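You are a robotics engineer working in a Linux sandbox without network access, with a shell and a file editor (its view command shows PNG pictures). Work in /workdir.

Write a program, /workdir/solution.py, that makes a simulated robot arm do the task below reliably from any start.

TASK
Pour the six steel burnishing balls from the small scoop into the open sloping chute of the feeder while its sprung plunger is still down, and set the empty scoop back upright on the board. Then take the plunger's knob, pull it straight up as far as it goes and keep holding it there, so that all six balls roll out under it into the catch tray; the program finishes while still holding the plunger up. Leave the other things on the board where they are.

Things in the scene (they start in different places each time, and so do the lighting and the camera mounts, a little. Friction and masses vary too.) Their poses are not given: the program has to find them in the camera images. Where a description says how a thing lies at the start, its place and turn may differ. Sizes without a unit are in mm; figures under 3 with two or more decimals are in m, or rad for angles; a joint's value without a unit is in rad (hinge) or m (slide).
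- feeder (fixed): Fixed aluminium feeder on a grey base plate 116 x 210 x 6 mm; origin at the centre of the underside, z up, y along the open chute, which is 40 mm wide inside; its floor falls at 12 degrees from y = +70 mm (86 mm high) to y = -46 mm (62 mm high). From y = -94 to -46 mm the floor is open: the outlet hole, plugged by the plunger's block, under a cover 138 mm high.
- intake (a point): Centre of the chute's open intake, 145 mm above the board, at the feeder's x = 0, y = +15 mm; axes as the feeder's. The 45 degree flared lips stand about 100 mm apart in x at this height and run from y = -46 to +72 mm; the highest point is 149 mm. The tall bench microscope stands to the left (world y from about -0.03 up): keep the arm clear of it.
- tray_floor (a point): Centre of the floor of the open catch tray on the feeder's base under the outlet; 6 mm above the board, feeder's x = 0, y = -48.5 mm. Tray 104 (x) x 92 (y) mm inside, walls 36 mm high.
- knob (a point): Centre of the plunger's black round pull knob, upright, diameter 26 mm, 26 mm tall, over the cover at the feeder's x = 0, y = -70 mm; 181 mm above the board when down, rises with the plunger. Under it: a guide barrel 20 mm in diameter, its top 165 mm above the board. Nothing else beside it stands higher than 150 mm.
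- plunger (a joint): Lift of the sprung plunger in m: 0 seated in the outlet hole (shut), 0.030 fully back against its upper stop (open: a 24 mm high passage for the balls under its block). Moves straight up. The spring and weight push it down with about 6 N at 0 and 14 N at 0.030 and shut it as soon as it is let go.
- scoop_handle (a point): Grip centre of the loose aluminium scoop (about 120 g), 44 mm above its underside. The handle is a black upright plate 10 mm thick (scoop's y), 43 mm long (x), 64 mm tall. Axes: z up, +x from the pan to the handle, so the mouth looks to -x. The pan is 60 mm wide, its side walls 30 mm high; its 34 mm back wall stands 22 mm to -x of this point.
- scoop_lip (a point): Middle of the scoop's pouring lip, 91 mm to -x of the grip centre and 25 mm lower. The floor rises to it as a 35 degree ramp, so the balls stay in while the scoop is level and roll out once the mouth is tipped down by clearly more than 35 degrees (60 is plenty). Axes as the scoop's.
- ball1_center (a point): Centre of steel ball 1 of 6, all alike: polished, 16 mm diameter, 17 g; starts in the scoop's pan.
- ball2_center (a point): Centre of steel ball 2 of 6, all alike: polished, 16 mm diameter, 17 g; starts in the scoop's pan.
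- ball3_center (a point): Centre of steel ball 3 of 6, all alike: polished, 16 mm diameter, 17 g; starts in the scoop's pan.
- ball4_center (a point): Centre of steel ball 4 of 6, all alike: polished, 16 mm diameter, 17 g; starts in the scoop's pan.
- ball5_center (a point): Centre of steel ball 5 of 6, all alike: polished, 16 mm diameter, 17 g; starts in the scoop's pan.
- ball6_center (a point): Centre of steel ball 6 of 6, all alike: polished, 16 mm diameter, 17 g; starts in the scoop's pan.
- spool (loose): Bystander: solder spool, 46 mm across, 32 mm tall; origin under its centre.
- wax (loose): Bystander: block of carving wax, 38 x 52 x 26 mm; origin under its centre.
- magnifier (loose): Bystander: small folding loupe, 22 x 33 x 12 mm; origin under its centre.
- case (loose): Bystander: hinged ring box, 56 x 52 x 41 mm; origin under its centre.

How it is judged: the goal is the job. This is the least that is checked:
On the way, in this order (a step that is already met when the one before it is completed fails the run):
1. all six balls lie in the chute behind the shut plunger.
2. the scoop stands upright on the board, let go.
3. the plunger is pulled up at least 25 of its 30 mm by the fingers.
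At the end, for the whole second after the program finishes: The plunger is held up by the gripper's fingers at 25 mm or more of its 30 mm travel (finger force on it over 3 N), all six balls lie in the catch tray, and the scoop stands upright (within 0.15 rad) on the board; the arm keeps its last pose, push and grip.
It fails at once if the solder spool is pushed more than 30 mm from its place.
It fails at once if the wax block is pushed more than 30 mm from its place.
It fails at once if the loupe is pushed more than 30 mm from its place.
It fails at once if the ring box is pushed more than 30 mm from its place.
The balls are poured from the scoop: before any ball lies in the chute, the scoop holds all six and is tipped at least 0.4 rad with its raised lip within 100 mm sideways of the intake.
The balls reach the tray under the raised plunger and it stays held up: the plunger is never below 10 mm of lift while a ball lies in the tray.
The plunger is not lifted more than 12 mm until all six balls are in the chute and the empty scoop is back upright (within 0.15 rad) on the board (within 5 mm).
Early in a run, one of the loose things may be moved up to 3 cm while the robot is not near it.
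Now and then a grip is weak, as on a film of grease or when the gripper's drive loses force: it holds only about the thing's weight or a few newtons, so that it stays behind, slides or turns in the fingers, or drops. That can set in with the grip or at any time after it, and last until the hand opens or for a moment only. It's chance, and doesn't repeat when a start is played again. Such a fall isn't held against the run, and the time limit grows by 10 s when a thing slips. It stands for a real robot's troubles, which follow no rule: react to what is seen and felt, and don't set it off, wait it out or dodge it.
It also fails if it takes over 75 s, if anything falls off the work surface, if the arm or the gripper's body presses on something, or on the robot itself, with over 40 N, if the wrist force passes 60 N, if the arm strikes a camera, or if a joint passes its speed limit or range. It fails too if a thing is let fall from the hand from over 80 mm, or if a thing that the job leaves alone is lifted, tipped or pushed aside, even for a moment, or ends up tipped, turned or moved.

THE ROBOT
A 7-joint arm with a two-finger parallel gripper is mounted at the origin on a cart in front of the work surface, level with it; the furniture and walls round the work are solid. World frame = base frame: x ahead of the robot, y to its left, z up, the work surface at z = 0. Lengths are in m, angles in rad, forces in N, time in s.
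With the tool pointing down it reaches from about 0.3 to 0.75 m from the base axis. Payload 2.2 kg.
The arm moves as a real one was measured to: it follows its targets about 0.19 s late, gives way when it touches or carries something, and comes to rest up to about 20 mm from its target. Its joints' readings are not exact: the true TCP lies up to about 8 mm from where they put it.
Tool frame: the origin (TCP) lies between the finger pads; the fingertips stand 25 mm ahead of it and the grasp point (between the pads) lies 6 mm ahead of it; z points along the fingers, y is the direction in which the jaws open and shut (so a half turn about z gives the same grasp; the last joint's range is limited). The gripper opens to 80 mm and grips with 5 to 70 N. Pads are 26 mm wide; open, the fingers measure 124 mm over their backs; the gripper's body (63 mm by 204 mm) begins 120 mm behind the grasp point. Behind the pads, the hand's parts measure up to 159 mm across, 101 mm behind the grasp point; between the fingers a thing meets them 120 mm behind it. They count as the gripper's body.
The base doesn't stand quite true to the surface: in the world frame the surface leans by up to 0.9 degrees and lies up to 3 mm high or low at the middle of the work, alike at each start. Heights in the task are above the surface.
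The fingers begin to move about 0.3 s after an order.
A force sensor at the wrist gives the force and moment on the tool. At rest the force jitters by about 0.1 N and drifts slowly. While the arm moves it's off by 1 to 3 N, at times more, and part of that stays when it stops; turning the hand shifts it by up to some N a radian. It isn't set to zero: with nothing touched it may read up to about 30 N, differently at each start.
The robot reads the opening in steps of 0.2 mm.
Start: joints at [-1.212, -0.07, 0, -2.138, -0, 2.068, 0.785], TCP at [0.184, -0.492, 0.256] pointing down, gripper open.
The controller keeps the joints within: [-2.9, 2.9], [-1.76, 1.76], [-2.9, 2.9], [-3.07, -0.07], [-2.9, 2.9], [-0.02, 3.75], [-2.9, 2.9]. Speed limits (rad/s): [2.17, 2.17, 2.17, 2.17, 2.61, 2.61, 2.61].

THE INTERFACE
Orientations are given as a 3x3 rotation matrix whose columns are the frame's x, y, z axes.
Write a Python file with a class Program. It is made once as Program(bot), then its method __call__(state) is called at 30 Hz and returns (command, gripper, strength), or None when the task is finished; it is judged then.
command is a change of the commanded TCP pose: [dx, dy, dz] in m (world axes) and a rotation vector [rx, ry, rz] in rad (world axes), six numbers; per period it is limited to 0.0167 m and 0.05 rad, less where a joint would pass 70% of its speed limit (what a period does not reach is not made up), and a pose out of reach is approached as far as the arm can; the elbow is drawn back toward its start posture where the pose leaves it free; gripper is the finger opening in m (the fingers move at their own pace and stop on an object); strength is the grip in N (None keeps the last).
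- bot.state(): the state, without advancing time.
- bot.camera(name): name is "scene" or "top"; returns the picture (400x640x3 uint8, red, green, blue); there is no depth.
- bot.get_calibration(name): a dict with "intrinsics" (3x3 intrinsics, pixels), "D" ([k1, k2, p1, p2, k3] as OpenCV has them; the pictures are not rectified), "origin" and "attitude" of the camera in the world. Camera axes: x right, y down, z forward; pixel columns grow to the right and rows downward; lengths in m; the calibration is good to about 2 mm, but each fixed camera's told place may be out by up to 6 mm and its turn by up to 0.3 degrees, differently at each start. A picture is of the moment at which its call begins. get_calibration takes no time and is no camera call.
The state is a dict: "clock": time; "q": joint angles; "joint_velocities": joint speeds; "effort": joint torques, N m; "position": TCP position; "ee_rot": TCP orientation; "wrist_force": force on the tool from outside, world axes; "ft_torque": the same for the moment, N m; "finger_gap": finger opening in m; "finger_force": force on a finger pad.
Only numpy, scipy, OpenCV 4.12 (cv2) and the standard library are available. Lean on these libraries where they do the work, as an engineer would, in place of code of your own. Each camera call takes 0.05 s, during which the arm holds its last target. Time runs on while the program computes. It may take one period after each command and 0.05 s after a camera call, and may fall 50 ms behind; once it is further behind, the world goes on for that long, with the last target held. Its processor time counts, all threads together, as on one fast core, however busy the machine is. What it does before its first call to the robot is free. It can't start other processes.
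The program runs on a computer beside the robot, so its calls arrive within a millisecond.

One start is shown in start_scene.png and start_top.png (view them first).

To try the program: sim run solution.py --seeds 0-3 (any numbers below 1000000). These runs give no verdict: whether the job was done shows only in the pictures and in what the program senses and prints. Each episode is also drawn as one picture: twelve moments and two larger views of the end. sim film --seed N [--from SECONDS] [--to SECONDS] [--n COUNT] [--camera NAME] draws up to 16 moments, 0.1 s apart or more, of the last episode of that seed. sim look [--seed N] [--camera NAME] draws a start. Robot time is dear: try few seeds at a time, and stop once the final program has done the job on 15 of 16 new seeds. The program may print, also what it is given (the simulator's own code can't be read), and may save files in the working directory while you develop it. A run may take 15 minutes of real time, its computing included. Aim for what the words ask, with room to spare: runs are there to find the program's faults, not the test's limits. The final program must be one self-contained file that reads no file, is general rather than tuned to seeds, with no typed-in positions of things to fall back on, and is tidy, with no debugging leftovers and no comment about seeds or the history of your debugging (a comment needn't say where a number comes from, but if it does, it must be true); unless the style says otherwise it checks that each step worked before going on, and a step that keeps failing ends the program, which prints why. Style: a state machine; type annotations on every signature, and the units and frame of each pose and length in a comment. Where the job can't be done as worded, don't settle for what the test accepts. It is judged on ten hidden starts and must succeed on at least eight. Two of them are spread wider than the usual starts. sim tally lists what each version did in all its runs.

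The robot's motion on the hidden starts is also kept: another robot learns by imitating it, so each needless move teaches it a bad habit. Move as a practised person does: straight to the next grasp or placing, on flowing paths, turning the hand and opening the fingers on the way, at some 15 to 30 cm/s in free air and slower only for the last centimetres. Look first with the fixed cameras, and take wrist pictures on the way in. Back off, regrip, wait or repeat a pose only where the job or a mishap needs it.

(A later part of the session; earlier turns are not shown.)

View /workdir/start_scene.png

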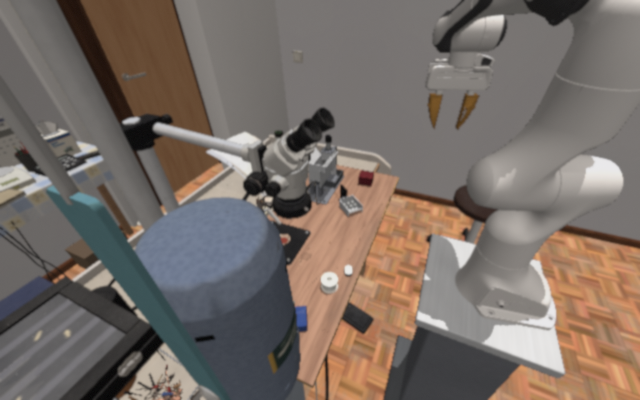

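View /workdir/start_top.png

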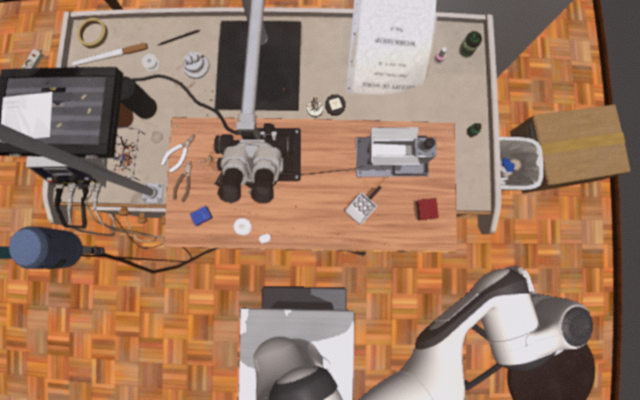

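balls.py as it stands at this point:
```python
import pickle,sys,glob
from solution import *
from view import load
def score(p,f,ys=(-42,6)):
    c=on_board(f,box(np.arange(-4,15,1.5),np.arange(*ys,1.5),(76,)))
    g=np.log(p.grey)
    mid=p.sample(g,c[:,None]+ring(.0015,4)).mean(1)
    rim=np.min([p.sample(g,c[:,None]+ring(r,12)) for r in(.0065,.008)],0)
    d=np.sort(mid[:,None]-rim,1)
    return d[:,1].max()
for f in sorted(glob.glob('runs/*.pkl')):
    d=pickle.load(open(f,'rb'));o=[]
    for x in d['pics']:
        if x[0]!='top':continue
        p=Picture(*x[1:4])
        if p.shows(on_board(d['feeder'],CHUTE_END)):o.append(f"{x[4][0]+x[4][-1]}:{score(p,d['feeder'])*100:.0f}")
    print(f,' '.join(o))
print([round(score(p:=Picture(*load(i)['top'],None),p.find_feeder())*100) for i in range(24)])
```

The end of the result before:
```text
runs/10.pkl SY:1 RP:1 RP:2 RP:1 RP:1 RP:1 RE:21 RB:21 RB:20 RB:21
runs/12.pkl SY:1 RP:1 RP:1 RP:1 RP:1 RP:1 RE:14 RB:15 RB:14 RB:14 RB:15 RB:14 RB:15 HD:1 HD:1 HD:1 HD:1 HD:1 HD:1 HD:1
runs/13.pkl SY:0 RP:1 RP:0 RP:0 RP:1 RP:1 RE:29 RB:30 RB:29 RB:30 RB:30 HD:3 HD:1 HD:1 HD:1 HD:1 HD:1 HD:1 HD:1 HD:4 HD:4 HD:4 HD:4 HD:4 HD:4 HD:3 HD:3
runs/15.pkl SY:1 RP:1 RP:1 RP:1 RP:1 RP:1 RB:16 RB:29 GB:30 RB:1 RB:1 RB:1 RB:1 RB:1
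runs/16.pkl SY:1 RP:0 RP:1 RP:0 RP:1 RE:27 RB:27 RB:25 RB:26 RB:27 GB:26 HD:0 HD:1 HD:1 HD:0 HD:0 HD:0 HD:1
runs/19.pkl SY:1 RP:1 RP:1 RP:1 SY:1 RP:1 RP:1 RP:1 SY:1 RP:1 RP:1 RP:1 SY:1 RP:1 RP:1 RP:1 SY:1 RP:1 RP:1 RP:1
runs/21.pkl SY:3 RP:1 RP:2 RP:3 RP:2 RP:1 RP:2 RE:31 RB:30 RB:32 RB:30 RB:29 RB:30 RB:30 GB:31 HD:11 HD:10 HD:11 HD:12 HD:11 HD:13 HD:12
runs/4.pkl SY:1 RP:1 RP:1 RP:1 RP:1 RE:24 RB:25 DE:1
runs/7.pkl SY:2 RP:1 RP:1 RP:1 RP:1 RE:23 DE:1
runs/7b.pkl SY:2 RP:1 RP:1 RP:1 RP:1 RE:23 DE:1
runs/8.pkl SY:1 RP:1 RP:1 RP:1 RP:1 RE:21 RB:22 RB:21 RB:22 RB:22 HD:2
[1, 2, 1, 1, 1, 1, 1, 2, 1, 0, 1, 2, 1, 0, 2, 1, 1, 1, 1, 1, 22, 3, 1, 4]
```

```bash
cd /workdir; cat >> balls.py <<'E'
print('jam window')
for f in sorted(glob.glob('runs/*.pkl')):
    d=pickle.load(open(f,'rb'))
    print(f,' '.join(f"{x[4][0]+x[4][-1]}:{score(Picture(*x[1:4]),d['feeder'],(-42,-30))*100:.0f}" for x in d['pics'] if x[0]=='top' and x[4] in('RELEASE','GRIP_KNOB','HOLD')))
E
python3 balls.py | sed -n '/jam/,$p'; python3 - <<'E'
import subprocess,cv2,numpy as np
def fr(seed,t,cam):
    o=subprocess.run(f'sim film --seed {seed} --from {t} --to {t} --n 1 --camera {cam}',shell=True,capture_output=True,text=True).stdout.split()[-1]
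    return cv2.imread(o)[:,:600]
T=[cv2.resize(fr(21,t,'top')[135:205,345:425],None,fx=8,fy=8,interpolation=cv2.INTER_CUBIC) for t in(18,19.1,21)]
cv2.imwrite('a.png',np.hstack(T))
E
```

View /workdir/a.png

```text
jam window
runs/10.pkl RE:-4 HD:-1 HD:1 HD:1 HD:1 HD:1 HD:0 HD:1 HD:1 HD:1 HD:1 HD:1 HD:0 HD:2 HD:1 HD:0 HD:1
runs/12.pkl RE:14 GB:15 HD:-3 HD:-2 HD:-2 HD:-3 HD:-3 HD:-2 HD:-2
runs/13.pkl RE:29 HD:-1 HD:-1 HD:-1 HD:-1 HD:-0 HD:-1 HD:1 HD:-1 HD:-2 HD:-0 HD:-0 HD:-0 HD:-1 HD:-1 HD:-0 HD:-2
runs/15.pkl RE:8 GB:7
runs/16.pkl RE:1 GB:1 HD:-10 HD:-11 HD:-11 HD:-11 HD:-10 HD:-10 HD:-10
runs/19.pkl 
runs/21.pkl RE:13 GB:14 HD:11 HD:10 HD:11 HD:12 HD:11 HD:13 HD:12
runs/4.pkl RE:23
runs/7.pkl RE:20
runs/7b.pkl RE:20
runs/8.pkl RE:20 GB:22 HD:1 HD:1 HD:1 HD:1 HD:1 HD:1 HD:1
```

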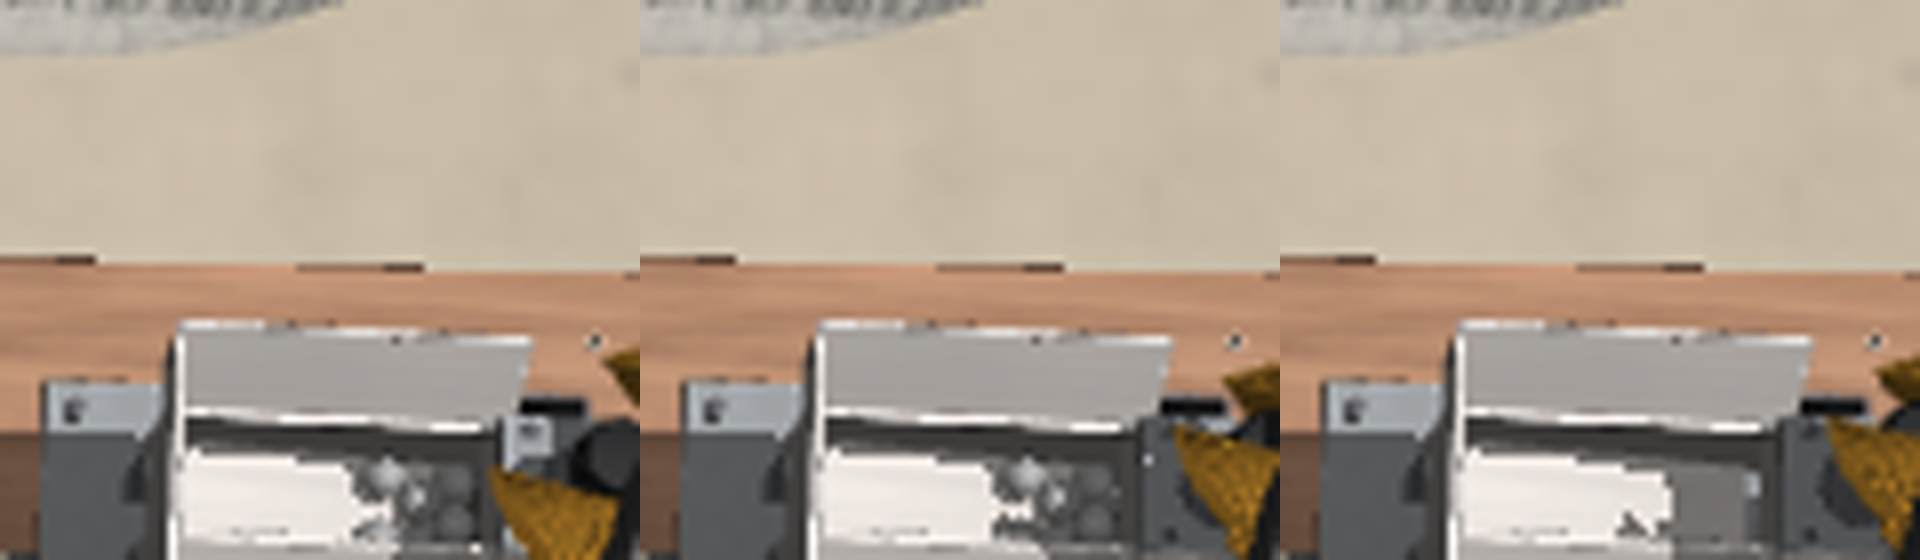

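```bash
cd /workdir; cat solution.py | sed -n '1,420p'
```

```bash
cd /workdir; cat solution.py | sed -n '420,$p'
```

```text
"""Pour six balls from a scoop into a feeder, set the scoop back, and hold the plunger up.

Units are m, rad, N and s; the frame is the world frame unless a comment says otherwise.
A "spot" is [x, y, yaw] of a thing standing on the board.
A "pose" is [x, y, z, yaw, pitch] of the TCP: pitch turns the downward-pointing hand about its
jaw axis, which stays level throughout the job.
"""
from __future__ import annotations

import itertools
from collections import Counter, deque
from dataclasses import dataclass
from enum import Enum, auto
from typing import Any, Callable, Generator, Sequence

import cv2
import numpy as np
from scipy.interpolate import BSpline
from scipy.ndimage import gaussian_filter1d, map_coordinates
from scipy.optimize import least_squares
from scipy.spatial.transform import Rotation

Array = np.ndarray
cv2.setNumThreads(1)


# ---------------------------------------------------------------- geometry

def box(x: Sequence[float], y: Sequence[float], z: Sequence[float]) -> Array:
    """Grid of points in m from coordinates given in mm."""
    return np.array(list(itertools.product(x, y, z)), float) / 1000


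def turn(yaw: Array | float, pitch: Array | float = 0.0) -> Array:
    """Rz(yaw) Ry(pitch) for angles of any shape."""
    yaw, pitch = np.broadcast_arrays(yaw, pitch)
    c, s, cp, sp = np.cos(yaw), np.sin(yaw), np.cos(pitch), np.sin(pitch)
    rows = [c * cp, -s, c * sp, s * cp, c, s * sp, -sp, 0 * c, cp]
    return np.stack(rows, -1).reshape(*yaw.shape, 3, 3)


def tool_rotation(pose: Array) -> Array:
    return turn(pose[..., 3], pose[..., 4]) * [1, -1, -1]


def on_board(spot: Array, points: Array) -> Array:
    """World coordinates of points given in the frame of a thing at `spot`."""
    return points @ turn(spot[2]).T + [spot[0], spot[1], 0]


def wrap(angle: float) -> float:
    return (angle + np.pi) % (2 * np.pi) - np.pi


def ring(radius: float, count: int) -> Array:
    """Points of a circle in the xy plane, m."""
    a = np.linspace(0, 2 * np.pi, count, endpoint=False)
    return radius * np.c_[np.cos(a), np.sin(a), 0 * a]


# Scoop frame: origin on the underside below the grip centre, +x from the pan to the handle.
PAN = box((-91, -22), (-31, 31), (0, 31))
HANDLE = box((-21.5, 21.5), (-5, 5), (0, 64))
SCOOP = (PAN, HANDLE)
SCOOP_PLACE = box((-95, -35, 25), (-35, 0, 35), (30,))
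LIP = np.array([-0.091, 0.0, 0.019])
HANDLE_GAPS = (0.005, 0.014)        # finger openings that mean "holding the handle"

# Feeder frame, as in the task. Each part is the convex hull of its points.
PLATE = box((-58, 58), (-105, 105), (0, 6))
HOPPER = np.vstack([box((-52, 52), (-46, 74), (147,)), box((-22, 22), (-46, 74), (116,))])
TOWER = box((-29, 29), (-100, -46), (60, 138))
TRAY = box((-54, 54), (-97, 0), (6, 36))
KNOB = box((-13, 13), (-83, -57), (138, 194))
FEEDER = (PLATE, HOPPER, TOWER, TRAY)
FEEDER_SOLIDS = (PLATE, TRAY, TOWER, KNOB, box((-36, 36), (-46, 76), (0, 130)),
                 box((-54, -38), (-46, 76), (128, 149)), box((38, 54), (-46, 76), (128, 149)),
                 box((-54, 54), (68, 76), (112, 149)))
CHUTE_END = box((-5, 15), (-42, -5), (75,))     # where the balls wait behind the plunger
POUR_AIM = np.array([0.0, 0.022, 0.145])        # in the intake, upstream of where the balls queue
KNOB_CENTRE = np.array([0.0, -0.070, 0.181])
KNOB_GAPS = (0.018, 0.030)          # finger openings that mean "holding the knob"

# World frame: the zone round the fixed microscope that the arm stays out of,
# and the part of the board that is searched.
MICROSCOPE = (box((395, 520), (25, 200), (340, 460)), box((455, 900), (10, 220), (0, 390)))
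SEARCH_X, SEARCH_Y = (0.28, 0.74), (-0.50, 0.10)


# ---------------------------------------------------------------- arm model

# Modified DH rows (a, d, twist in quarter turns); the TCP lies TOOL_LENGTH along the last z axis.
DH = ((0, 0.333, 0), (0, 0, -1), (0, 0.316, 1), (0.0825, 0, 1), (-0.0825, 0.384, -1), (0, 0, 1),
      (0.088, 0, 1))
TOOL_LENGTH, TOOL_TWIST = 0.2873, -0.785
FLANGE_DEPTH = 0.18     # of the flange and its force sensor behind the TCP
LEVER = 0.3     # m of position error that one rad of turning error counts for
Q_LOW = np.array([-2.9, -1.76, -2.9, -3.07, -2.9, 0.7, -2.9])       # joint 6: the hand stays off the forearm
Q_HIGH = np.array([2.9, 1.76, 2.9, -0.07, 2.9, 3.75, 2.9])
# Spheres that cover the arm: link index, centre in that link's frame, radius.
ARM_SPHERES = ((2, (0.08, 0.06, 0), 0.065), (3, (0, 0, 0.05), 0.065), (3, (-0.08, 0.09, 0), 0.065),
               (4, (0, 0, -0.22), 0.065), (4, (0, 0.05, -0.16), 0.055), (4, (0, 0.08, -0.08), 0.045),
               (4, (0, 0.075, 0), 0.06), (5, (0, 0, 0), 0.06), (5, (0.088, 0.035, 0), 0.055),
               (5, (0.088, -0.02, 0), 0.055), (6, (0, 0, 0.07), 0.05), (6, (0.045, 0.045, 0.08), 0.03))
HANDLE_OPENING, KNOB_OPENING = 0.040, 0.058
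# Tool frame: outline points of the hand with the fingers at HANDLE_OPENING.
HAND = np.vstack([box((-32, 0, 32), (-102, -68, -34, 34, 68, 102), (-114,)), box((-32, 32), (-102, 102), (-175,)),
                  box((-15, 15), (-60, 60), (-95,)), box((-13, 13), (-42, 42), (-50,)),
                  box((-13, 13), (-27, 27), (25,))])
# Tool frame: the dark round cap on top of the wrist, used as a marker.
CAP_CENTRE, CAP_RADIUS = np.array([0.0, 0.0, -0.365]), 0.032


def link_frames(q: Array) -> tuple[Array, Array]:
    """Origins (n, 8, 3) and rotations (n, 8, 3, 3) of the seven links and the tool."""
    origin, rot = np.zeros((len(q), 3)), np.tile(np.eye(3), (len(q), 1, 1))
    origins, rots = [], []
    for (a, d, s), spin in zip(DH + ((0, TOOL_LENGTH, 0),), turn(np.c_[q, np.full(len(q), TOOL_TWIST)].T)):
        c = 1 - abs(s)
        origin = origin + rot @ np.array([a, -s * d, c * d])
        rot = rot @ np.array([[1.0, 0, 0], [0, c, -s], [0, s, c]]) @ spin
        origins.append(origin)
        rots.append(rot)
    return np.stack(origins, 1), np.stack(rots, 1)


def arm_spheres(origins: Array, rots: Array) -> tuple[Array, Array]:
    """Centres (n, spheres, 3) and radii of the spheres that cover the arm."""
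    centres = [origins[:, i] + rots[:, i] @ np.array(c, float) for i, c, _ in ARM_SPHERES]
    return np.stack(centres, 1), np.array([r for _, _, r in ARM_SPHERES])


def jacobian(origins: Array, rots: Array) -> Array:
    """(n, 6, 7): TCP velocity in m/s and turn rate times LEVER, per rad/s of each joint."""
    axes = rots[:, :7, :, 2]
    return np.concatenate([np.cross(axes, origins[:, 7:] - origins[:, :7]), LEVER * axes], 2).transpose(0, 2, 1)


def joint_motion(jac: Array, motion: Array) -> Array:
    """Damped least-squares joint motions (..., 7) for tool motions (..., 6)."""
    back = np.swapaxes(jac, -1, -2)
    return (back @ np.linalg.solve(jac @ back + 3e-4 * np.eye(6), motion[..., None]))[..., 0]


def step_towards(q: Array, poses: Array) -> tuple[Array, Array]:
    """Joints one step nearer to the poses; also the pose error in m before the step."""
    origins, rots = link_frames(q)
    twist = np.cross(rots[:, 7], tool_rotation(poses), axis=1).sum(2) / 2
    error = np.c_[poses[:, :3] - origins[:, 7], LEVER * twist]
    return np.clip(q + joint_motion(jacobian(origins, rots), error), Q_LOW, Q_HIGH), np.linalg.norm(error, axis=1)


def in_view(q: Array, camera: Array, points: Array) -> Array:
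    """For each row of joints, whether a camera at `camera` sees all the points past the arm."""
    origins, rots = link_frames(q)
    centres, radii = arm_spheres(origins, rots)
    hand = origins[:, 7:] + box((0,), (-75, -25, 25, 75), (-140,)) @ rots[:, 7].transpose(0, 2, 1)
    centres, radii = np.concatenate([centres, hand], 1) - camera, np.r_[radii, [0.04] * 4]
    rays = (points - camera) / np.linalg.norm(points - camera, axis=1, keepdims=True)
    miss = np.linalg.norm(np.cross(rays[:, None], centres[:, None]), axis=-1)
    return (miss > radii + 0.008).all((1, 2))


def clearance(points: Array, solids: Sequence[Array]) -> Array:
    """Signed distance of each point from the nearest of some axis-aligned boxes."""
    nearest = np.inf
    for solid in solids:
        low, high = solid.min(0), solid.max(0)
        x, y, z = (np.abs(points[..., k] - (low[k] + high[k]) / 2) - (high[k] - low[k]) / 2 for k in range(3))
        outside = np.sqrt(np.maximum(x, 0) ** 2 + np.maximum(y, 0) ** 2 + np.maximum(z, 0) ** 2)
        nearest = np.minimum(nearest, outside + np.minimum(np.maximum(np.maximum(x, y), z), 0))
    return nearest


# ---------------------------------------------------------------- vision

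SCOOP_MISFIT, FEEDER_MISFIT = 0.21, 0.33    # worst outline fits that are believed


class Picture:
    """A picture from the top camera, with the arm's state at that moment.

    Things are found by their outlines in `neutral`, which is 0 on the reddish wood (lit or
    shaded) and 1 on anything grey or black.
    """

    def __init__(self, rgb: Array, calibration: dict[str, Any], state: dict[str, Any]) -> None:
        self.calibration, self.state = calibration, state
        colour = rgb.astype(np.float32) + 5
        self.grey = cv2.cvtColor(colour, cv2.COLOR_RGB2GRAY)
        tint = np.log(colour[..., 2] / colour[..., 0])
        board = box(np.linspace(340, 680, 25), np.linspace(-430, 0, 25), (0,))
        wood = np.percentile(self.sample(tint, board), 25)
        self.neutral = np.clip((tint - wood - 0.07) / 0.42, 0, 1)

    def project(self, points: Array) -> Array:
        """Pixels (column, row) of world points."""
        cal = self.calibration
        local = (points - cal["origin"]) @ cal["attitude"]
        flat = local[..., :2] / local[..., 2:]
        flat = flat * (1 + cal["D"][0] * (flat ** 2).sum(-1, keepdims=True))
        return flat * np.diag(cal["intrinsics"])[:2] + cal["intrinsics"][:2, 2]

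    def sample(self, image: Array, points: Array) -> Array:
        pixels = self.project(points)
        return map_coordinates(image, [pixels[..., 1], pixels[..., 0]], order=1, mode="nearest")

    def shows(self, points: Array) -> bool:
        return bool(in_view(self.state["q"][None], self.calibration["origin"], points)[0])

    def outline_distance(self, parts: Sequence[Array], spot: Array, pixels: Array) -> Array:
        """Signed distance in pixels from the outline of a thing at `spot`."""
        distance = np.inf
        for part in parts:
            corners = self.project(on_board(spot, part))
            hull = corners[cv2.convexHull(corners.astype(np.float32), returnPoints=False)[:, 0]]
            edges = np.roll(hull, -1, 0) - hull
            normals = edges[:, ::-1] * [1, -1] / np.linalg.norm(edges, axis=1, keepdims=True)
            distance = np.minimum(distance, (pixels @ normals.T - (normals * hull).sum(1)).max(1))
        return distance

    def fit(self, parts: Sequence[Array], spot: Array) -> tuple[Array, float]:
        """Refine a spot against the picture; returns it with the mean misfit (0 to 1)."""
        for band in (5, 3):
            corners = self.project(on_board(spot, np.vstack(parts)))
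            low = np.maximum(corners.min(0) - band, 0).astype(int)
            high = np.minimum(corners.max(0) + band + 1, self.grey.shape[::-1]).astype(int)
            pixels = np.mgrid[low[0]:high[0], low[1]:high[1]].reshape(2, -1).T
            pixels = pixels[np.abs(self.outline_distance(parts, spot, pixels)) < band]
            seen = self.neutral[pixels[:, 1], pixels[:, 0]]
            result = least_squares(
                lambda s: 0.5 - 0.5 * np.tanh(self.outline_distance(parts, s, pixels) / (0.35 * band)) - seen,
                spot, loss="soft_l1", f_scale=0.2, x_scale=(0.01, 0.01, 0.2), max_nfev=10, ftol=1e-3)
            spot = result.x
        return spot, float(np.abs(result.fun).mean())

    def search(self, parts: Sequence[Array], yaws: Array, height: float) -> Array:
        """The spot where a thing's footprint, seen at `height`, best stands out from the wood."""
        cell = 0.004
        grid = np.stack(np.meshgrid(np.arange(*SEARCH_X, cell), np.arange(*SEARCH_Y, cell), [height],
                                    indexing="ij"), -1)[:, :, 0]
        plan = self.sample(self.neutral, grid)
        reach = int(np.linalg.norm(np.vstack(parts)[:, :2], axis=1).max() / cell) + 4
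        scores = []
        for yaw in yaws:
            inside = np.zeros((2 * reach + 1,) * 2, np.uint8)
            for part in parts:
                corners = (part @ turn(yaw).T)[:, 1::-1] / cell + reach
                cv2.fillConvexPoly(inside, cv2.convexHull((corners * 16).astype(np.int32)), 1, shift=4)
            around = cv2.dilate(inside, cv2.getStructuringElement(cv2.MORPH_ELLIPSE, (7, 7))) - inside
            scores.append(cv2.filter2D(plan, -1, np.float32(inside / inside.sum() - around / around.sum())))
        k, i, j = np.unravel_index(np.argmax(scores), np.shape(scores))
        return np.r_[grid[i, j, :2], yaws[k]]

    def find_feeder(self) -> Array | None:
        spot, misfit = self.fit(FEEDER, self.search([PLATE], np.linspace(-0.6, 0.6, 13), 0.05))
        return spot if misfit < FEEDER_MISFIT else None

    def find_scoop(self) -> Array | None:
        """The pan is nearly square, so the black handle settles which way the scoop faces."""
        rough = self.search(SCOOP, np.linspace(0, 2 * np.pi, 30, endpoint=False), 0.03)
        centre = on_board(rough, PAN.mean(0))
        spots = [np.r_[(centre - turn(yaw) @ PAN.mean(0))[:2], yaw] for yaw in rough[2] + np.arange(4) * np.pi / 2]
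        patch = box((-12, -4, 4, 12), (-4, 0, 4), (40,))
        darkness = [np.mean(self.sample(self.neutral, on_board(s, patch)) * 60
                            - self.sample(self.grey, on_board(s, patch))) for s in spots]
        spot, misfit = self.fit(SCOOP, spots[int(np.argmax(darkness))])
        return spot if misfit < SCOOP_MISFIT else None

    def camera_offset(self) -> Array | None:
        """How far [x, y] from where the joints put it this camera sees the wrist's cap."""
        rot = self.state["ee_rot"]
        centre = self.state["position"] + rot @ CAP_CENTRE
        sight = centre - self.calibration["origin"]
        if sight @ rot[:, 2] < 0.8 * np.linalg.norm(sight):
            return None
        spokes = ring(1.0, 32) @ rot.T
        offset = np.zeros(3)
        for span, step in ((0.021, 0.003), (0.003, 0.0006), (0.0006, 0.0002)):
            steps = np.arange(-span, span + step / 2, step) * 1000
            trials = offset + box(steps, steps, (0,))
            inner, outer = (self.sample(self.grey, (centre + trials)[:, None] + spokes * (CAP_RADIUS + d))
                            for d in (-0.002, 0.002))
            contrast = np.minimum(np.log(outer / inner), 0.7).mean(1)
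            offset = trials[contrast.argmax()]
        return offset[:2] if contrast.max() > 0.25 else None


# ---------------------------------------------------------------- paths and planning

PERIOD = 1 / 30
JOINT_SPEED = 1.15                  # rad/s
FAST, TURN_RATE = 0.28, 1.15        # m/s and rad/s in free air
ACCELERATION = 0.8                  # m/s^2
TURN_ARM = FAST / TURN_RATE         # m of path that one rad of turning counts for


def waypoint(pose: Array, speed: float = FAST) -> Array:
    """A pose followed by the speed allowed near it."""
    return np.r_[pose, speed]


def raised(pose: Array, height: float) -> Array:
    return pose + [0, 0, height, 0, 0]


def backed(pose: Array, distance: float) -> Array:
    """The pose drawn back along the fingers."""
    return pose - np.r_[distance * tool_rotation(pose)[:, 2], 0, 0]


def curve(waypoints: Array, count: int) -> Array:
    """Points of the smooth curve that rounds the corners of waypoints (..., n, 6)."""
    n = waypoints.shape[-2]
    degree = min(2, n - 1)
    knots = np.r_[[0] * degree, np.linspace(0, 1, n - degree + 1), [1] * degree]
    return BSpline(knots, np.eye(n), degree)(np.linspace(0, 1, count)) @ waypoints


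def step_lengths(points: Array) -> Array:
    """Path lengths between curve points, in m, with turning counted in."""
    steps = np.diff(points, axis=-2)
    return np.maximum(np.linalg.norm(steps[..., :3], axis=-1), TURN_ARM * np.linalg.norm(steps[..., 3:5], axis=-1))


def trajectory(waypoints: Array, q: Array) -> Array:
    """One pose per period along the curve, from rest to rest, for an arm that starts at joints q."""
    points = curve(waypoints, 48)
    lengths = step_lengths(points) + 1e-7
    joint_steps = []
    for pose in points[1:]:
        q, before = step_towards(q[None], pose[None])[0][0], q
        joint_steps.append(np.abs(q - before).max())
    limits = np.minimum(points[1:, 5], JOINT_SPEED * lengths / (np.array(joint_steps) + 1e-9))
    headings = np.diff(points[:, :5], axis=0) * [1, 1, 1, TURN_ARM, TURN_ARM] / lengths[:, None]
    bends = np.linalg.norm(np.diff(headings, axis=0), axis=1) / lengths[1:] + 1e-9
    limits = np.r_[0, np.minimum(limits[1:], np.sqrt(ACCELERATION / bends)), 0]
    along = np.r_[0, np.cumsum(lengths)]
    speeds = np.sqrt((limits ** 2 + 2 * ACCELERATION * np.abs(along[:, None] - along)).min(1))
    times = np.r_[0, np.cumsum(2 * lengths / (speeds[1:] + speeds[:-1]))]
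    clock = np.arange(-4 * PERIOD, times[-1] + 5 * PERIOD, PERIOD)
    poses = np.transpose([np.interp(clock, times, column) for column in points.T[:5]])
    return gaussian_filter1d(poses, 2.5, axis=0, mode="nearest", radius=4)


def rate_routes(q: Array, routes: Array, feeder: Array, load: Array | None = None,
                clear_from: int = 0) -> tuple[Array, Array, Array]:
    """Play routes (n, steps, 6) on the arm model, starting from joints q (n, 7).

    `load` (n, points, 3) is what the hand carries, tool frame. Returns each route's cost in s
    (its duration plus penalties), its least clearance in m, and the joints at its end.
    """
    strain, arm, hand = np.zeros(len(q)), [], []
    carried = np.broadcast_to(HAND, (len(q), *HAND.shape))
    if load is not None:
        carried = np.concatenate([carried, load], 1)
    for poses in routes.transpose(1, 0, 2):
        for _ in range(3):
            q, error = step_towards(q, poses)
        margin = np.minimum(q - Q_LOW, Q_HIGH - q).min(1)
        stretch = q[:, 3] + 1.0
        strain = np.maximum.reduce([strain, 400 * (error - 0.003), 15 * (0.25 - margin), 6 * stretch])
        centres, radii = arm_spheres(*link_frames(q))
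        arm.append(centres)
        hand.append(poses[:, None, :3] + carried @ tool_rotation(poses).transpose(0, 2, 1))
    points = np.concatenate([np.stack(arm, 1), np.stack(hand, 1)], 2)[:, clear_from:]
    radii = np.r_[radii, np.zeros(carried.shape[1])]
    local = (points - [feeder[0], feeder[1], 0]) @ turn(feeder[2])
    from_feeder = clearance(np.float32(local), FEEDER_SOLIDS) - radii
    from_feeder[:, -routes.shape[1] // 3:, len(ARM_SPHERES) + len(HAND):] += 0.012     # the lip may dip into the intake
    from_feeder = from_feeder.min((1, 2))
    from_microscope = (clearance(np.float32(points), MICROSCOPE) - radii).min((1, 2))
    crowding = (np.maximum(0.016 - from_feeder, 0) / 0.006) ** 2 + (np.maximum(0.05 - from_microscope, 0) / 0.02) ** 2
    duration = (step_lengths(routes) / routes[:, 1:, 5]).sum(1)
    return duration + crowding + strain, np.minimum(from_feeder, from_microscope), q


@dataclass
class ScoopPlan:
    reach: Array    # waypoints from the present pose to the grasp
    carry: Array    # waypoints from the grasp to the end of the pour
    clearance: float


GRIP_HEIGHTS = (0.052, 0.061)       # of the TCP above the scoop's underside: usual, and beside the feeder
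LEANS = np.radians([0, 10, -10, 20, -20, 30, -30, 38, -38])     # of the hand, away from the pan
# Headings of the scoop as it pours, feeder frame. They lie across the chute: poured along it,
# three balls arrive abreast, one rides on the others, and they can wedge under the plunger.
HEADINGS = np.radians([-25, -12, 0, 12, 25, 160, 190])
# Tip of the scoop, height of its lip, and speed, as it arrives over the intake and pours.
POUR = ((0.20, 0.195, 0.22), (0.50, 0.180, 0.13), (0.80, 0.171, 0.11), (1.05, 0.168, 0.15))
POUR_THROW = 0.018                  # how far the balls fly beyond the lip


def reach_route(start: Array, grasp: Array) -> list[Array]:
    above = backed(grasp, 0.13)
    midway = 0.35 * start + 0.65 * above
    midway[:3] = *(start + above)[:2] / 2, max(above[2], min(start[2], 0.24))
    return [waypoint(start), waypoint(midway), waypoint(above), waypoint(backed(grasp, 0.05), 0.13),
            waypoint(grasp, 0.04)]


def carry_routes(grasp: Array, scoop: Array, feeder: Array) -> list[list[Array]]:
    """Ways to lift the scoop from its spot, swing it over the intake and tip it about its lip."""
    lip_to_tcp = (grasp[:3] - on_board(scoop, LIP)) @ turn(scoop[2])        # scoop frame
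    side = np.sign(np.cos(grasp[3] - scoop[2]))
    routes = []
    for heading in feeder[2] + HEADINGS:
        target = on_board(feeder, POUR_AIM) + POUR_THROW * turn(heading)[:, 0]
        pour = [waypoint(np.r_[np.r_[target[:2], height] + turn(heading, -tip) @ lip_to_tcp,
                               grasp[3] + wrap(heading - scoop[2]), grasp[4] - side * tip], speed)
                for tip, height, speed in POUR]
        arrival = pour[0][:5]
        for share, height in ((0.3, 0.23), (0.0, 0.25), (0.0, 0.31), (-0.25, 0.29)):
            corner = grasp + share * (arrival - grasp)
            corner[2] = height
            routes.append([waypoint(grasp, 0.06), waypoint(raised(grasp, 0.015), 0.06),
                           waypoint(raised(grasp, 0.04), 0.07), waypoint(raised(grasp, 0.10)),
                           waypoint(corner), waypoint(0.4 * corner + 0.6 * arrival), *pour])
    return routes
```

```text
    return routes


def plan_scoop(q: Array, start: Array, scoop: Array, feeder: Array) -> ScoopPlan:
    """Choose the grasp, the heading of the pour and the arc between them."""
    nearest = wrap(2 * (scoop[2] - start[3])) / 2
    reaches = []
    for swing, lean, height in itertools.product((nearest, nearest - np.copysign(np.pi, nearest)), LEANS, GRIP_HEIGHTS):
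        yaw = start[3] + swing
        grip = np.array([0.003 + 0.018 * max(np.sin(lean), 0), 0, height])      # fingertips clear the back wall
        reaches.append(reach_route(start, np.r_[on_board(scoop, grip), yaw, lean * np.sign(np.cos(yaw - scoop[2]))]))
    reaches = np.array(reaches)
    reach_cost, reach_gap, at_grasp = rate_routes(np.tile(q, (len(reaches), 1)), curve(reaches, 14), feeder)
    reach_cost += 1.2 * np.abs(reaches[:, -1, 4]) + 120 * reaches[:, -1, 2]
    outline = on_board(scoop, np.vstack([box((-91, -56, -22), (-31, 31), (0,)),
                                         box((-91,), (-31, 0, 31), (30,)), HANDLE[4:]]))
    owners, carries, loads = [], [], []
    for index in np.argsort(reach_cost)[:7]:
        grasp = reaches[index, -1, :5]
        routes = carry_routes(grasp, scoop, feeder)
        carries += routes
        owners += [index] * len(routes)
        loads += [(outline - grasp[:3]) @ tool_rotation(grasp)] * len(routes)
    carries = np.array(carries)
    carry_cost, carry_gap, _ = rate_routes(at_grasp[owners], curve(carries, 26), feeder, np.array(loads), 4)
    best = np.argmin(reach_cost[owners] + 1.5 * carry_cost)
    return ScoopPlan(reaches[owners[best]], carries[best], min(reach_gap[owners[best]], carry_gap[best]))


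def plan_knob(q: Array, start: Array, feeder: Array, camera: Array) -> Array:
    """Waypoints that draw the open fingers off the scoop's handle and put them round the knob.

    The hand leans to the robot's right, by as little as lets the camera watch the chute.
    """
    routes = []
    for away, lean, side, share in itertools.product(np.radians([45, 60, 75, 90]), (0.3, 0.45, 0.6), (1, -1), (0.25, 0)):
        yaw = start[3] + wrap(away + (side < 0) * np.pi - start[3])
        grasp = np.r_[on_board(feeder, KNOB_CENTRE) + [0, 0, 0.006], yaw, -side * lean]
        above = backed(grasp, 0.04) + [0, 0, 0.05, 0, 0]
        corner = backed(start, 0.10) + share * (above - start)
        corner[2] = above[2]
        routes.append([waypoint(start, 0.12), waypoint(backed(start, 0.08)), waypoint(corner), waypoint(above),
                       waypoint(raised(backed(grasp, 0.015), 0.02), 0.11), waypoint(grasp, 0.04)])
    routes = np.array(routes)
    cost, _, q = rate_routes(np.tile(q, (len(routes), 1)), curve(routes, 18)[:, :-4], feeder)
    cost += 3 * np.abs(routes[:, -1, 4]) + 4 * ~in_view(q, camera, on_board(feeder, CHUTE_END))
    return routes[np.argmin(cost)]


# ---------------------------------------------------------------- servo

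class Servo:
    """Turns a reference pose into commands, making up for the arm's uneven lag, friction and sag."""

    # A rough model of the arm's compliant controller, fitted to its recorded motion.
    JOINT_STIFFNESS = np.diag([40.0, 30, 50, 25, 35, 25, 10])           # N m/rad
    FLANGE_STIFFNESS = np.diag([450.0] * 3 + [20.0] * 3)                # N/m and N m/rad
    DRAG = np.array([0.0, 3.3, 0.7, 2.7, 0, 0, 0])                      # N m s/rad beyond the common lag
    FRICTION = np.array([1.3, 1.2, 1.1, 0.9, 0.6, 0.9, 0.5])            # N m
    INERTIA = 0.007                                                     # s^2: mass over stiffness
    LAG, GAIN = 0.18, 2.0                                               # s, 1/s
    JOINT_RATE = 1.4                                                    # rad/s, below the controller's cut

    def __init__(self, state: dict[str, Any]) -> None:
        self.position, self.rotation = state["position"].copy(), state["ee_rot"].copy()   # as commanded
        self.pose = np.r_[self.position, np.arctan2(self.rotation[1, 0], self.rotation[0, 0]), 0]
        self.velocity = np.zeros(5)     # of the pose, per s
        self.acceleration = np.zeros(3)  # of the position, m/s^2
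        self.offset = np.zeros(2)       # [x, y] of the camera's world less the arm's, in use
        self.offset_goal = np.zeros(2)  # the same, as last measured
        self.integral = np.zeros(6)
        self.trim = np.zeros(6)         # position and rotation vector added to the reference
        self.stiff = True               # off in contact: the trim is frozen and the arm gives way
        self.history = deque([(state["clock"], self.pose.copy())], maxlen=20)

    def goal(self) -> Array:
        """The reference pose as the joints measure it."""
        return self.pose - np.r_[self.offset, 0, 0, 0]

    def feed_forward(self, jac: Array) -> Array:
        spin = self.velocity[3] * np.array([0, 0, 1]) + self.velocity[4] * turn(self.pose[3])[:, 1]
        rates = joint_motion(jac, np.r_[self.velocity[:3], LEVER * spin])
        torque = self.DRAG * rates + self.FRICTION * np.tanh(rates / 0.06)
        to_flange = -FLANGE_DEPTH * tool_rotation(self.pose)[:, 2:]
        flange = np.r_[jac[:3] + np.cross(jac[3:] / LEVER, to_flange, axis=0), jac[3:] / LEVER]
        lead = jac @ np.linalg.solve(self.JOINT_STIFFNESS + flange.T @ self.FLANGE_STIFFNESS @ flange, torque)
        return np.r_[lead[:3] + self.INERTIA * self.acceleration, lead[3:] / LEVER]

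    def update_trim(self, state: dict[str, Any], jac: Array) -> None:
        times, poses = zip(*self.history)
        due = np.array([np.interp(state["clock"] - self.LAG, times, column) for column in np.transpose(poses)])
        twist = Rotation.from_matrix(tool_rotation(due) @ state["ee_rot"].T).as_rotvec()
        error = np.r_[due[:3] - state["position"], 0.6 * twist]
        limit = np.repeat([0.03, 0.06], 3)
        self.integral = np.clip(self.integral + self.GAIN * PERIOD * error, -limit, limit)
        self.trim += 0.6 * (self.integral + self.feed_forward(jac) - self.trim)

    def command(self, state: dict[str, Any]) -> Array:
        self.offset += 0.2 * (self.offset_goal - self.offset)
        goal = self.goal()
        if state["clock"] - self.history[-1][0] > 1.5 * PERIOD:     # the last target was held meanwhile
            self.history.append((state["clock"] - PERIOD, self.history[-1][1]))
        self.history.append((state["clock"], goal))
        jac = jacobian(*link_frames(state["q"][None]))[0]
        if self.stiff:
            self.update_trim(state, jac)
        move = goal[:3] + self.trim[:3] - self.position
        aim = Rotation.from_rotvec(self.trim[3:]).as_matrix() @ tool_rotation(goal)
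        spin = Rotation.from_matrix(aim @ self.rotation.T).as_rotvec()
        rate = np.abs(joint_motion(jac, np.r_[move, LEVER * spin])).max() / PERIOD
        share = 1 / max(1, np.linalg.norm(move) / 0.0165, np.linalg.norm(spin) / 0.0495, rate / self.JOINT_RATE)
        self.position += share * move
        self.rotation = Rotation.from_rotvec(share * spin).as_matrix() @ self.rotation
        return share * np.r_[move, spin]


# ---------------------------------------------------------------- state machine

class Step(Enum):
    SURVEY = auto()
    REACH_SCOOP = auto()
    BACK_OFF = auto()
    GRIP_SCOOP = auto()
    POUR = auto()
    REGRIP_SCOOP = auto()
    SET_DOWN = auto()
    LEVEL_SCOOP = auto()
    RELEASE = auto()
    REACH_KNOB = auto()
    GRIP_KNOB = auto()
    PULL = auto()
    HOLD = auto()
    REGRIP_KNOB = auto()
    DONE = auto()


class GiveUp(Exception):
    """The job cannot go on; the message says why."""


Action = Generator[None, None, Any]     # yields once per control period
Handler = Generator[None, None, Step]   # the same, and returns the next step

GRIP_FORCE, LOOSE_GRIP = 70.0, 5.0      # N
BUMP_FORCE = 9.0                        # N: well above the sensor's error in motion
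HOLD_FORCE = 22.0                       # N: more than the spring gives, so the plunger is at its stop
MAX_MISHAPS = 4                         # per step


class Program:
    def __init__(self, bot: Any) -> None:
        self.bot = bot
        self.state = bot.state()
        self.servo = Servo(self.state)
        self.home = self.servo.pose.copy()
        self.opening, self.strength = 0.08, GRIP_FORCE
        self.wrenches: deque[Array] = deque(maxlen=20)      # recent wrist force (N) and moment (N m)
        self.unloaded = np.zeros(6)                         # the same just before the last grip
        self.gripped_at = np.zeros(3)                       # TCP position at the last grip
        self.feeder: Array | None = None                    # spot
        self.scoop: Array | None = None                     # spot
        self.plan: ScoopPlan | None = None
        self.knob_grasp = np.zeros(5)                       # pose
        self.poured = False
        self.next_look = 0.0
        self.mishaps: Counter[Step] = Counter()
        self.step = self.step_before = Step.SURVEY
        self.machine = self.run()

    def __call__(self, state: dict[str, Any]) -> tuple[Array, float, float] | None:
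        self.state = state
        self.wrenches.append(np.r_[state["wrist_force"], state["ft_torque"]])
        try:
            next(self.machine)
        except StopIteration:
            print("Done: the plunger is held at its upper stop.")
            return None
        except GiveUp as reason:
            print(f"Gave up in {self.step.name}: {reason}.")
            return None
        return self.servo.command(self.state), self.opening, self.strength

    def run(self) -> Action:
        while self.step is not Step.DONE:
            self.step_before, self.step = self.step, (yield from getattr(self, self.step.name.lower())())

    def retry(self, reason: str, step: Step) -> Step:
        """Note a mishap and go to the step that mends it, unless this step keeps failing."""
        self.mishaps[self.step] += 1
        if self.mishaps[self.step] > MAX_MISHAPS:
            raise GiveUp(reason)
        print(f"{self.state['clock']:.1f} s, {self.step.name}: {reason}.")
        return step

    # -- sensing

    def look(self) -> Picture:
        """Take a top picture and use the wrist's cap in it to tie the camera to the arm."""
        state = self.bot.state()
        picture = Picture(self.bot.camera("top"), self.bot.get_calibration("top"), state)
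        offset = picture.camera_offset()
        if offset is not None:
            self.servo.offset_goal = offset
        self.state = self.bot.state()
        self.next_look = self.state["clock"] + 0.4
        return picture

    def look_due(self) -> bool:
        return self.state["clock"] >= self.next_look

    def wrench(self, count: int) -> Array:
        """Mean of the last few wrist readings."""
        return np.mean(list(self.wrenches)[-count:], axis=0)

    def pull_force(self) -> float:
        """Downward force on the hand since before the grip, N."""
        return self.unloaded[2] - self.wrench(2)[2]

    def bumped(self) -> bool:
        change = self.wrench(2) - np.median(self.wrenches, axis=0)
        return np.linalg.norm(change[:3]) > BUMP_FORCE

    def tcp(self) -> Array:
        return self.state["position"] + np.r_[self.servo.offset, 0]

    def rise(self) -> float:
        return self.tcp()[2] - self.gripped_at[2]

    def holding(self, gaps: tuple[float, float]) -> bool:
        return gaps[0] < self.state["finger_gap"] < gaps[1]

    def grip_is_firm(self) -> bool:
        return self.state["finger_force"] > 0.5 * GRIP_FORCE

    # -- moving

    def wait(self, seconds: float, until: Callable[[], Any] = lambda: None) -> Action:
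        """Stand for a time, or until `until` reports something, which is then returned."""
        end = self.state["clock"] + seconds
        while not (event := until()) and self.state["clock"] < end:
            yield
        return event

    def follow(self, waypoints: Sequence[Array], until: Callable[[], Any] = lambda: None) -> Action:
        """Move along waypoints, or until `until` reports something, which is then returned."""
        poses = trajectory(np.array(waypoints), self.state["q"])
        velocities = np.gradient(poses, PERIOD, axis=0)
        accelerations = np.gradient(velocities[:, :3], PERIOD, axis=0)
        self.servo.stiff = True
        event = None
        for sample in zip(poses, velocities, accelerations):
            if event := until():
                break
            self.servo.pose, self.servo.velocity, self.servo.acceleration = sample
            yield
        self.servo.velocity, self.servo.acceleration = np.zeros(5), np.zeros(3)
        return event

    def move(self, pose: Array, speed: float, until: Callable[[], Any] = lambda: None) -> Action:
        return (yield from self.follow([waypoint(self.servo.pose, speed), waypoint(pose, speed)], until))

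    def halt(self) -> None:
        """Drop what the arm has not yet followed."""
        self.servo.pose = np.r_[self.tcp(), self.servo.pose[3:]]

    def close_on_arrival(self, grasp: Array) -> None:
        """The fingers are slow to start, so they get their order just before the hand is there."""
        if np.linalg.norm(self.servo.pose[:3] - grasp[:3]) < 0.005:
            self.opening = 0.0

    def close(self, gaps: tuple[float, float]) -> Action:
        self.opening, self.strength = 0.0, GRIP_FORCE
        yield from self.wait(1.0, lambda: self.state["finger_gap"] < gaps[1] + 0.008)
        self.unloaded = np.median(list(self.wrenches)[-8:], axis=0)
        self.servo.stiff = False
        yield from self.wait(0.5, self.grip_is_firm)
        yield
        self.gripped_at = self.tcp()

    def open(self, opening: float, until_gap: float) -> Action:
        self.opening, self.strength = opening, GRIP_FORCE
        if not (yield from self.wait(1.5, lambda: self.state["finger_gap"] > until_gap)):
            raise GiveUp("the fingers do not open")

    # -- the scoop

    def survey(self) -> Handler:
        """Find the feeder and the scoop, and plan the way."""
        picture = self.look()
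        if self.feeder is None:
            self.feeder = picture.find_feeder()
        scoop = picture.find_scoop()
        if self.feeder is None or scoop is None:
            yield from self.wait(0.3)
            missing = "the feeder" if self.feeder is None else "an upright scoop"
            return self.retry(f"cannot see {missing} on the board", Step.SURVEY)
        self.scoop = scoop
        return Step.REACH_KNOB if self.poured else Step.REACH_SCOOP

    def scoop_moved(self, picture: Picture) -> bool:
        """Look for the scoop again if it is in view, and note where it is if that has changed."""
        if not picture.shows(on_board(self.scoop, SCOOP_PLACE)):
            return False
        spot, misfit = picture.fit(SCOOP, self.scoop)
        if misfit > SCOOP_MISFIT:
            spot = picture.find_scoop()
        if spot is None or np.abs(on_board(spot, HANDLE) - on_board(self.scoop, HANDLE)).max() < 0.004:
            return False
        self.scoop = spot
        return True

    def reach_scoop(self) -> Handler:
        """Bring the open fingers round the handle, watching the scoop on the way."""
        self.plan = plan_scoop(self.state["q"], self.servo.pose, self.scoop, self.feeder)
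        if self.plan.clearance < -0.015:
            raise GiveUp("there is no room for the hand at the scoop")
        self.opening = HANDLE_OPENING
        self.next_look = self.bot.state()["clock"] + 0.6

        def watch() -> str | None:
            if self.look_due() and self.servo.pose[2] > 0.085 and self.scoop_moved(self.look()):
                return "moved"
            self.close_on_arrival(self.plan.reach[-1])
            return "bump" if self.bumped() else None

        event = yield from self.follow(self.plan.reach, watch)
        if event == "moved":
            return self.retry("the scoop has moved", Step.REACH_SCOOP)
        if event:
            return self.retry("the hand bumped into something", Step.BACK_OFF)
        return Step.GRIP_SCOOP

    def back_off(self) -> Handler:
        """Draw the open hand up and aside until the camera has a clear view of the board."""
        self.halt()
        yield from self.open(HANDLE_OPENING, 0.015)
        here = self.servo.pose
        clear = backed(here, 0.06)
        high = np.r_[clear[:2], max(clear[2], self.home[2]), clear[3:]]
        yield from self.follow([waypoint(here, 0.1), waypoint(clear), waypoint(high), waypoint(self.home)])
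        return Step.SURVEY

    def grip_scoop(self) -> Handler:
        yield from self.close(HANDLE_GAPS)
        if not self.holding(HANDLE_GAPS):
            return self.retry("the handle is not between the fingers", Step.BACK_OFF)
        if not self.grip_is_firm():
            return self.retry("the grip is weak", Step.REGRIP_SCOOP)
        return Step.POUR

    def pour(self) -> Handler:
        """Lift the scoop, weighing it as it leaves the board, swing it over the intake and tip it."""
        readings: list[Array] = []
        weighed = False

        def watch() -> str | None:
            nonlocal weighed
            if not self.holding(HANDLE_GAPS):
                return "lost"
            if not self.grip_is_firm() and self.rise() < 0.05:
                return "slip"
            if not weighed and self.rise() > 0.003:
                readings.append(self.wrenches[-1] - self.unloaded)
                weighed = self.rise() > 0.015
                if weighed and not self.carries_scoop(np.mean(readings, axis=0)):
                    return "slip"
            return None

        event = (yield from self.follow(self.plan.carry, watch)) or (yield from self.wait(0.5, watch))
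        if event == "slip":
            return self.retry("the scoop slips in the fingers", Step.REGRIP_SCOOP)
        if event:
            return self.retry("the scoop has dropped", Step.BACK_OFF)
        self.poured = True
        return Step.SET_DOWN

    def carries_scoop(self, load: Array) -> bool:
        """Whether a change of the wrist reading fits the full scoop hanging level from the fingers."""
        back, across = turn(self.scoop[2])[:, :2].T
        sensor_to_tcp = FLANGE_DEPTH * self.state["ee_rot"][:, 2] @ back
        weight, moment = -load[2], -load[3:] @ across
        print("WEIGH", round(weight, 2), round(moment, 3), round(moment + weight * sensor_to_tcp, 3), round(sensor_to_tcp, 3))
        return weight > 1.0

    def regrip_scoop(self) -> Handler:
        """Lower the scoop back on to the board and let go, ready for a fresh grip."""
        yield from self.move(self.plan.carry[0, :5], 0.12)
        yield from self.open(HANDLE_OPENING, 0.02)
        return Step.GRIP_SCOOP

    def set_down(self) -> Handler:
        """Carry the empty scoop back the way it came and lower it until the board is felt."""
        route = np.delete(self.plan.carry, 1, axis=0)[::-1]
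        route[:, 5] = FAST
        route[-2, 5] = 0.10
        route[-1, [2, 5]] = self.gripped_at[2] - 0.006, 0.04

        def watch() -> str | None:
            if not self.holding(HANDLE_GAPS):
                return "lost"
            needed = 1.5 + 20 * np.linalg.norm(self.servo.velocity[:3])
            return "touch" if self.rise() < 0.07 and -self.pull_force() > needed else None

        event = (yield from self.follow(route, watch)) or (yield from self.wait(0.5, watch))
        print("TOUCH", event, round(self.rise(), 4), round(self.pull_force(), 1))
        if event == "lost":
            return self.retry("the scoop has dropped", Step.BACK_OFF)
        if self.rise() > 0.010:
            return self.retry("the scoop has shifted in the fingers and touches early", Step.LEVEL_SCOOP)
        return Step.RELEASE

    def level_scoop(self) -> Handler:
        """Stand a drooping scoop on its front edge and let it pivot level in a loose grip."""
        tips = np.linspace(0, 1.0, 9)
        edge_to_tcp = (self.plan.carry[0, :3] - on_board(self.scoop, LIP * [1, 1, 0])) @ turn(self.scoop[2])
        arc = turn(self.scoop[2], -tips) @ edge_to_tcp
        arc = arc[:np.searchsorted(arc[:, 2] - arc[0, 2], self.rise()) + 1] - arc[0]
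        poses = (self.plan.carry[0, :5] + np.c_[arc, np.zeros((len(arc), 2))])[::-1]
        self.halt()
        yield from self.follow([waypoint(pose, 0.12) for pose in
                                (self.servo.pose, raised(self.servo.pose, 0.02), raised(poses[0], 0.02), poses[0])])
        self.strength = LOOSE_GRIP
        yield from self.wait(0.3)
        yield from self.follow([waypoint(pose, 0.07) for pose in poses], lambda: -self.pull_force() > 15)
        yield from self.wait(0.3)
        return Step.RELEASE

    def release(self) -> Handler:
        """Let go of the scoop; the pause serves to look for the balls in the chute."""
        self.halt()
        self.servo.stiff = False
        self.opening, self.strength = HANDLE_OPENING, GRIP_FORCE
        yield
        picture = self.look()
        yield from self.open(HANDLE_OPENING, 0.0105)
        return Step.REACH_KNOB

    # -- the plunger

    def reach_knob(self) -> Handler:
        route = plan_knob(self.state["q"], self.servo.pose, self.feeder, self.bot.get_calibration("top")["origin"])
        self.knob_grasp = route[-1, :5]
        self.next_look = self.state["clock"] + 0.9

        def watch() -> bool:
            if self.tcp()[2] > 0.17:
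                self.opening = KNOB_OPENING
            if self.look_due() and np.linalg.norm(self.servo.pose[:3] - self.knob_grasp[:3]) > 0.02:
                self.look()
            self.close_on_arrival(self.knob_grasp)
            return self.bumped()

        if (yield from self.follow(route, watch)):
            return self.retry("the hand bumped into something", Step.REGRIP_KNOB)
        return Step.GRIP_KNOB

    def grip_knob(self) -> Handler:
        self.look()
        yield from self.close(KNOB_GAPS)
        if not self.holding(KNOB_GAPS):
            return self.retry("the knob is not between the fingers", Step.REGRIP_KNOB)
        if not self.grip_is_firm():
            return self.retry("the grip is weak", Step.REGRIP_KNOB)
        return Step.PULL

    def knob_slipped(self) -> bool:
        """Whether the hand has risen without the pull that the spring should give."""
        least = np.interp(self.rise(), (0.005, 0.008, 0.030, 0.040), (-20, 2.5, 7, 11))
        return not self.holding(KNOB_GAPS) or self.pull_force() < least

    def pull(self) -> Handler:
        """Draw the compliant arm up until the plunger's stop is felt."""
        end = self.state["clock"] + 4
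        while self.pull_force() < HOLD_FORCE - 2 or self.rise() < 0.026:
            if self.knob_slipped():
                return self.retry("the knob has slipped", Step.REGRIP_KNOB)
            if self.state["clock"] > end or self.pull_force() > 32:
                return self.retry("the plunger does not reach its stop", Step.REGRIP_KNOB)
            self.servo.pose = raised(self.servo.pose, PERIOD * (0.08 if self.rise() < 0.02 else 0.035))
            yield
        return Step.HOLD

    def hold(self) -> Handler:
        """Keep the plunger against its stop while the balls roll out."""
        end = self.state["clock"] + 1.3
        while self.state["clock"] < end:
            if self.knob_slipped():
                return self.retry("the knob has slipped", Step.REGRIP_KNOB)
            self.servo.pose = raised(self.servo.pose, PERIOD * 0.003 * (HOLD_FORCE - self.pull_force()))
            yield
        print("HOLD", round(self.rise(), 4), (self.wrench(5) - self.unloaded)[:3].round(1))
        return Step.DONE

    def regrip_knob(self) -> Handler:
        """Let go, check the hand's place in the camera and come down round the knob again."""
        self.halt()
        yield from self.open(KNOB_OPENING, 0.035)
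        self.look()
        here = self.servo.pose
        route = [waypoint(here, 0.1), waypoint(self.knob_grasp, 0.05)]
        if self.step_before is not Step.PULL and self.step_before is not Step.HOLD:
            above = backed(self.knob_grasp, 0.06)
            route[1:1] = [waypoint(np.r_[here[:2], above[2], here[3:]]), waypoint(above, 0.12)]
        if (yield from self.follow(route, self.bumped)):
            return self.retry("the hand bumped into something", Step.REGRIP_KNOB)
        return Step.GRIP_KNOB
```

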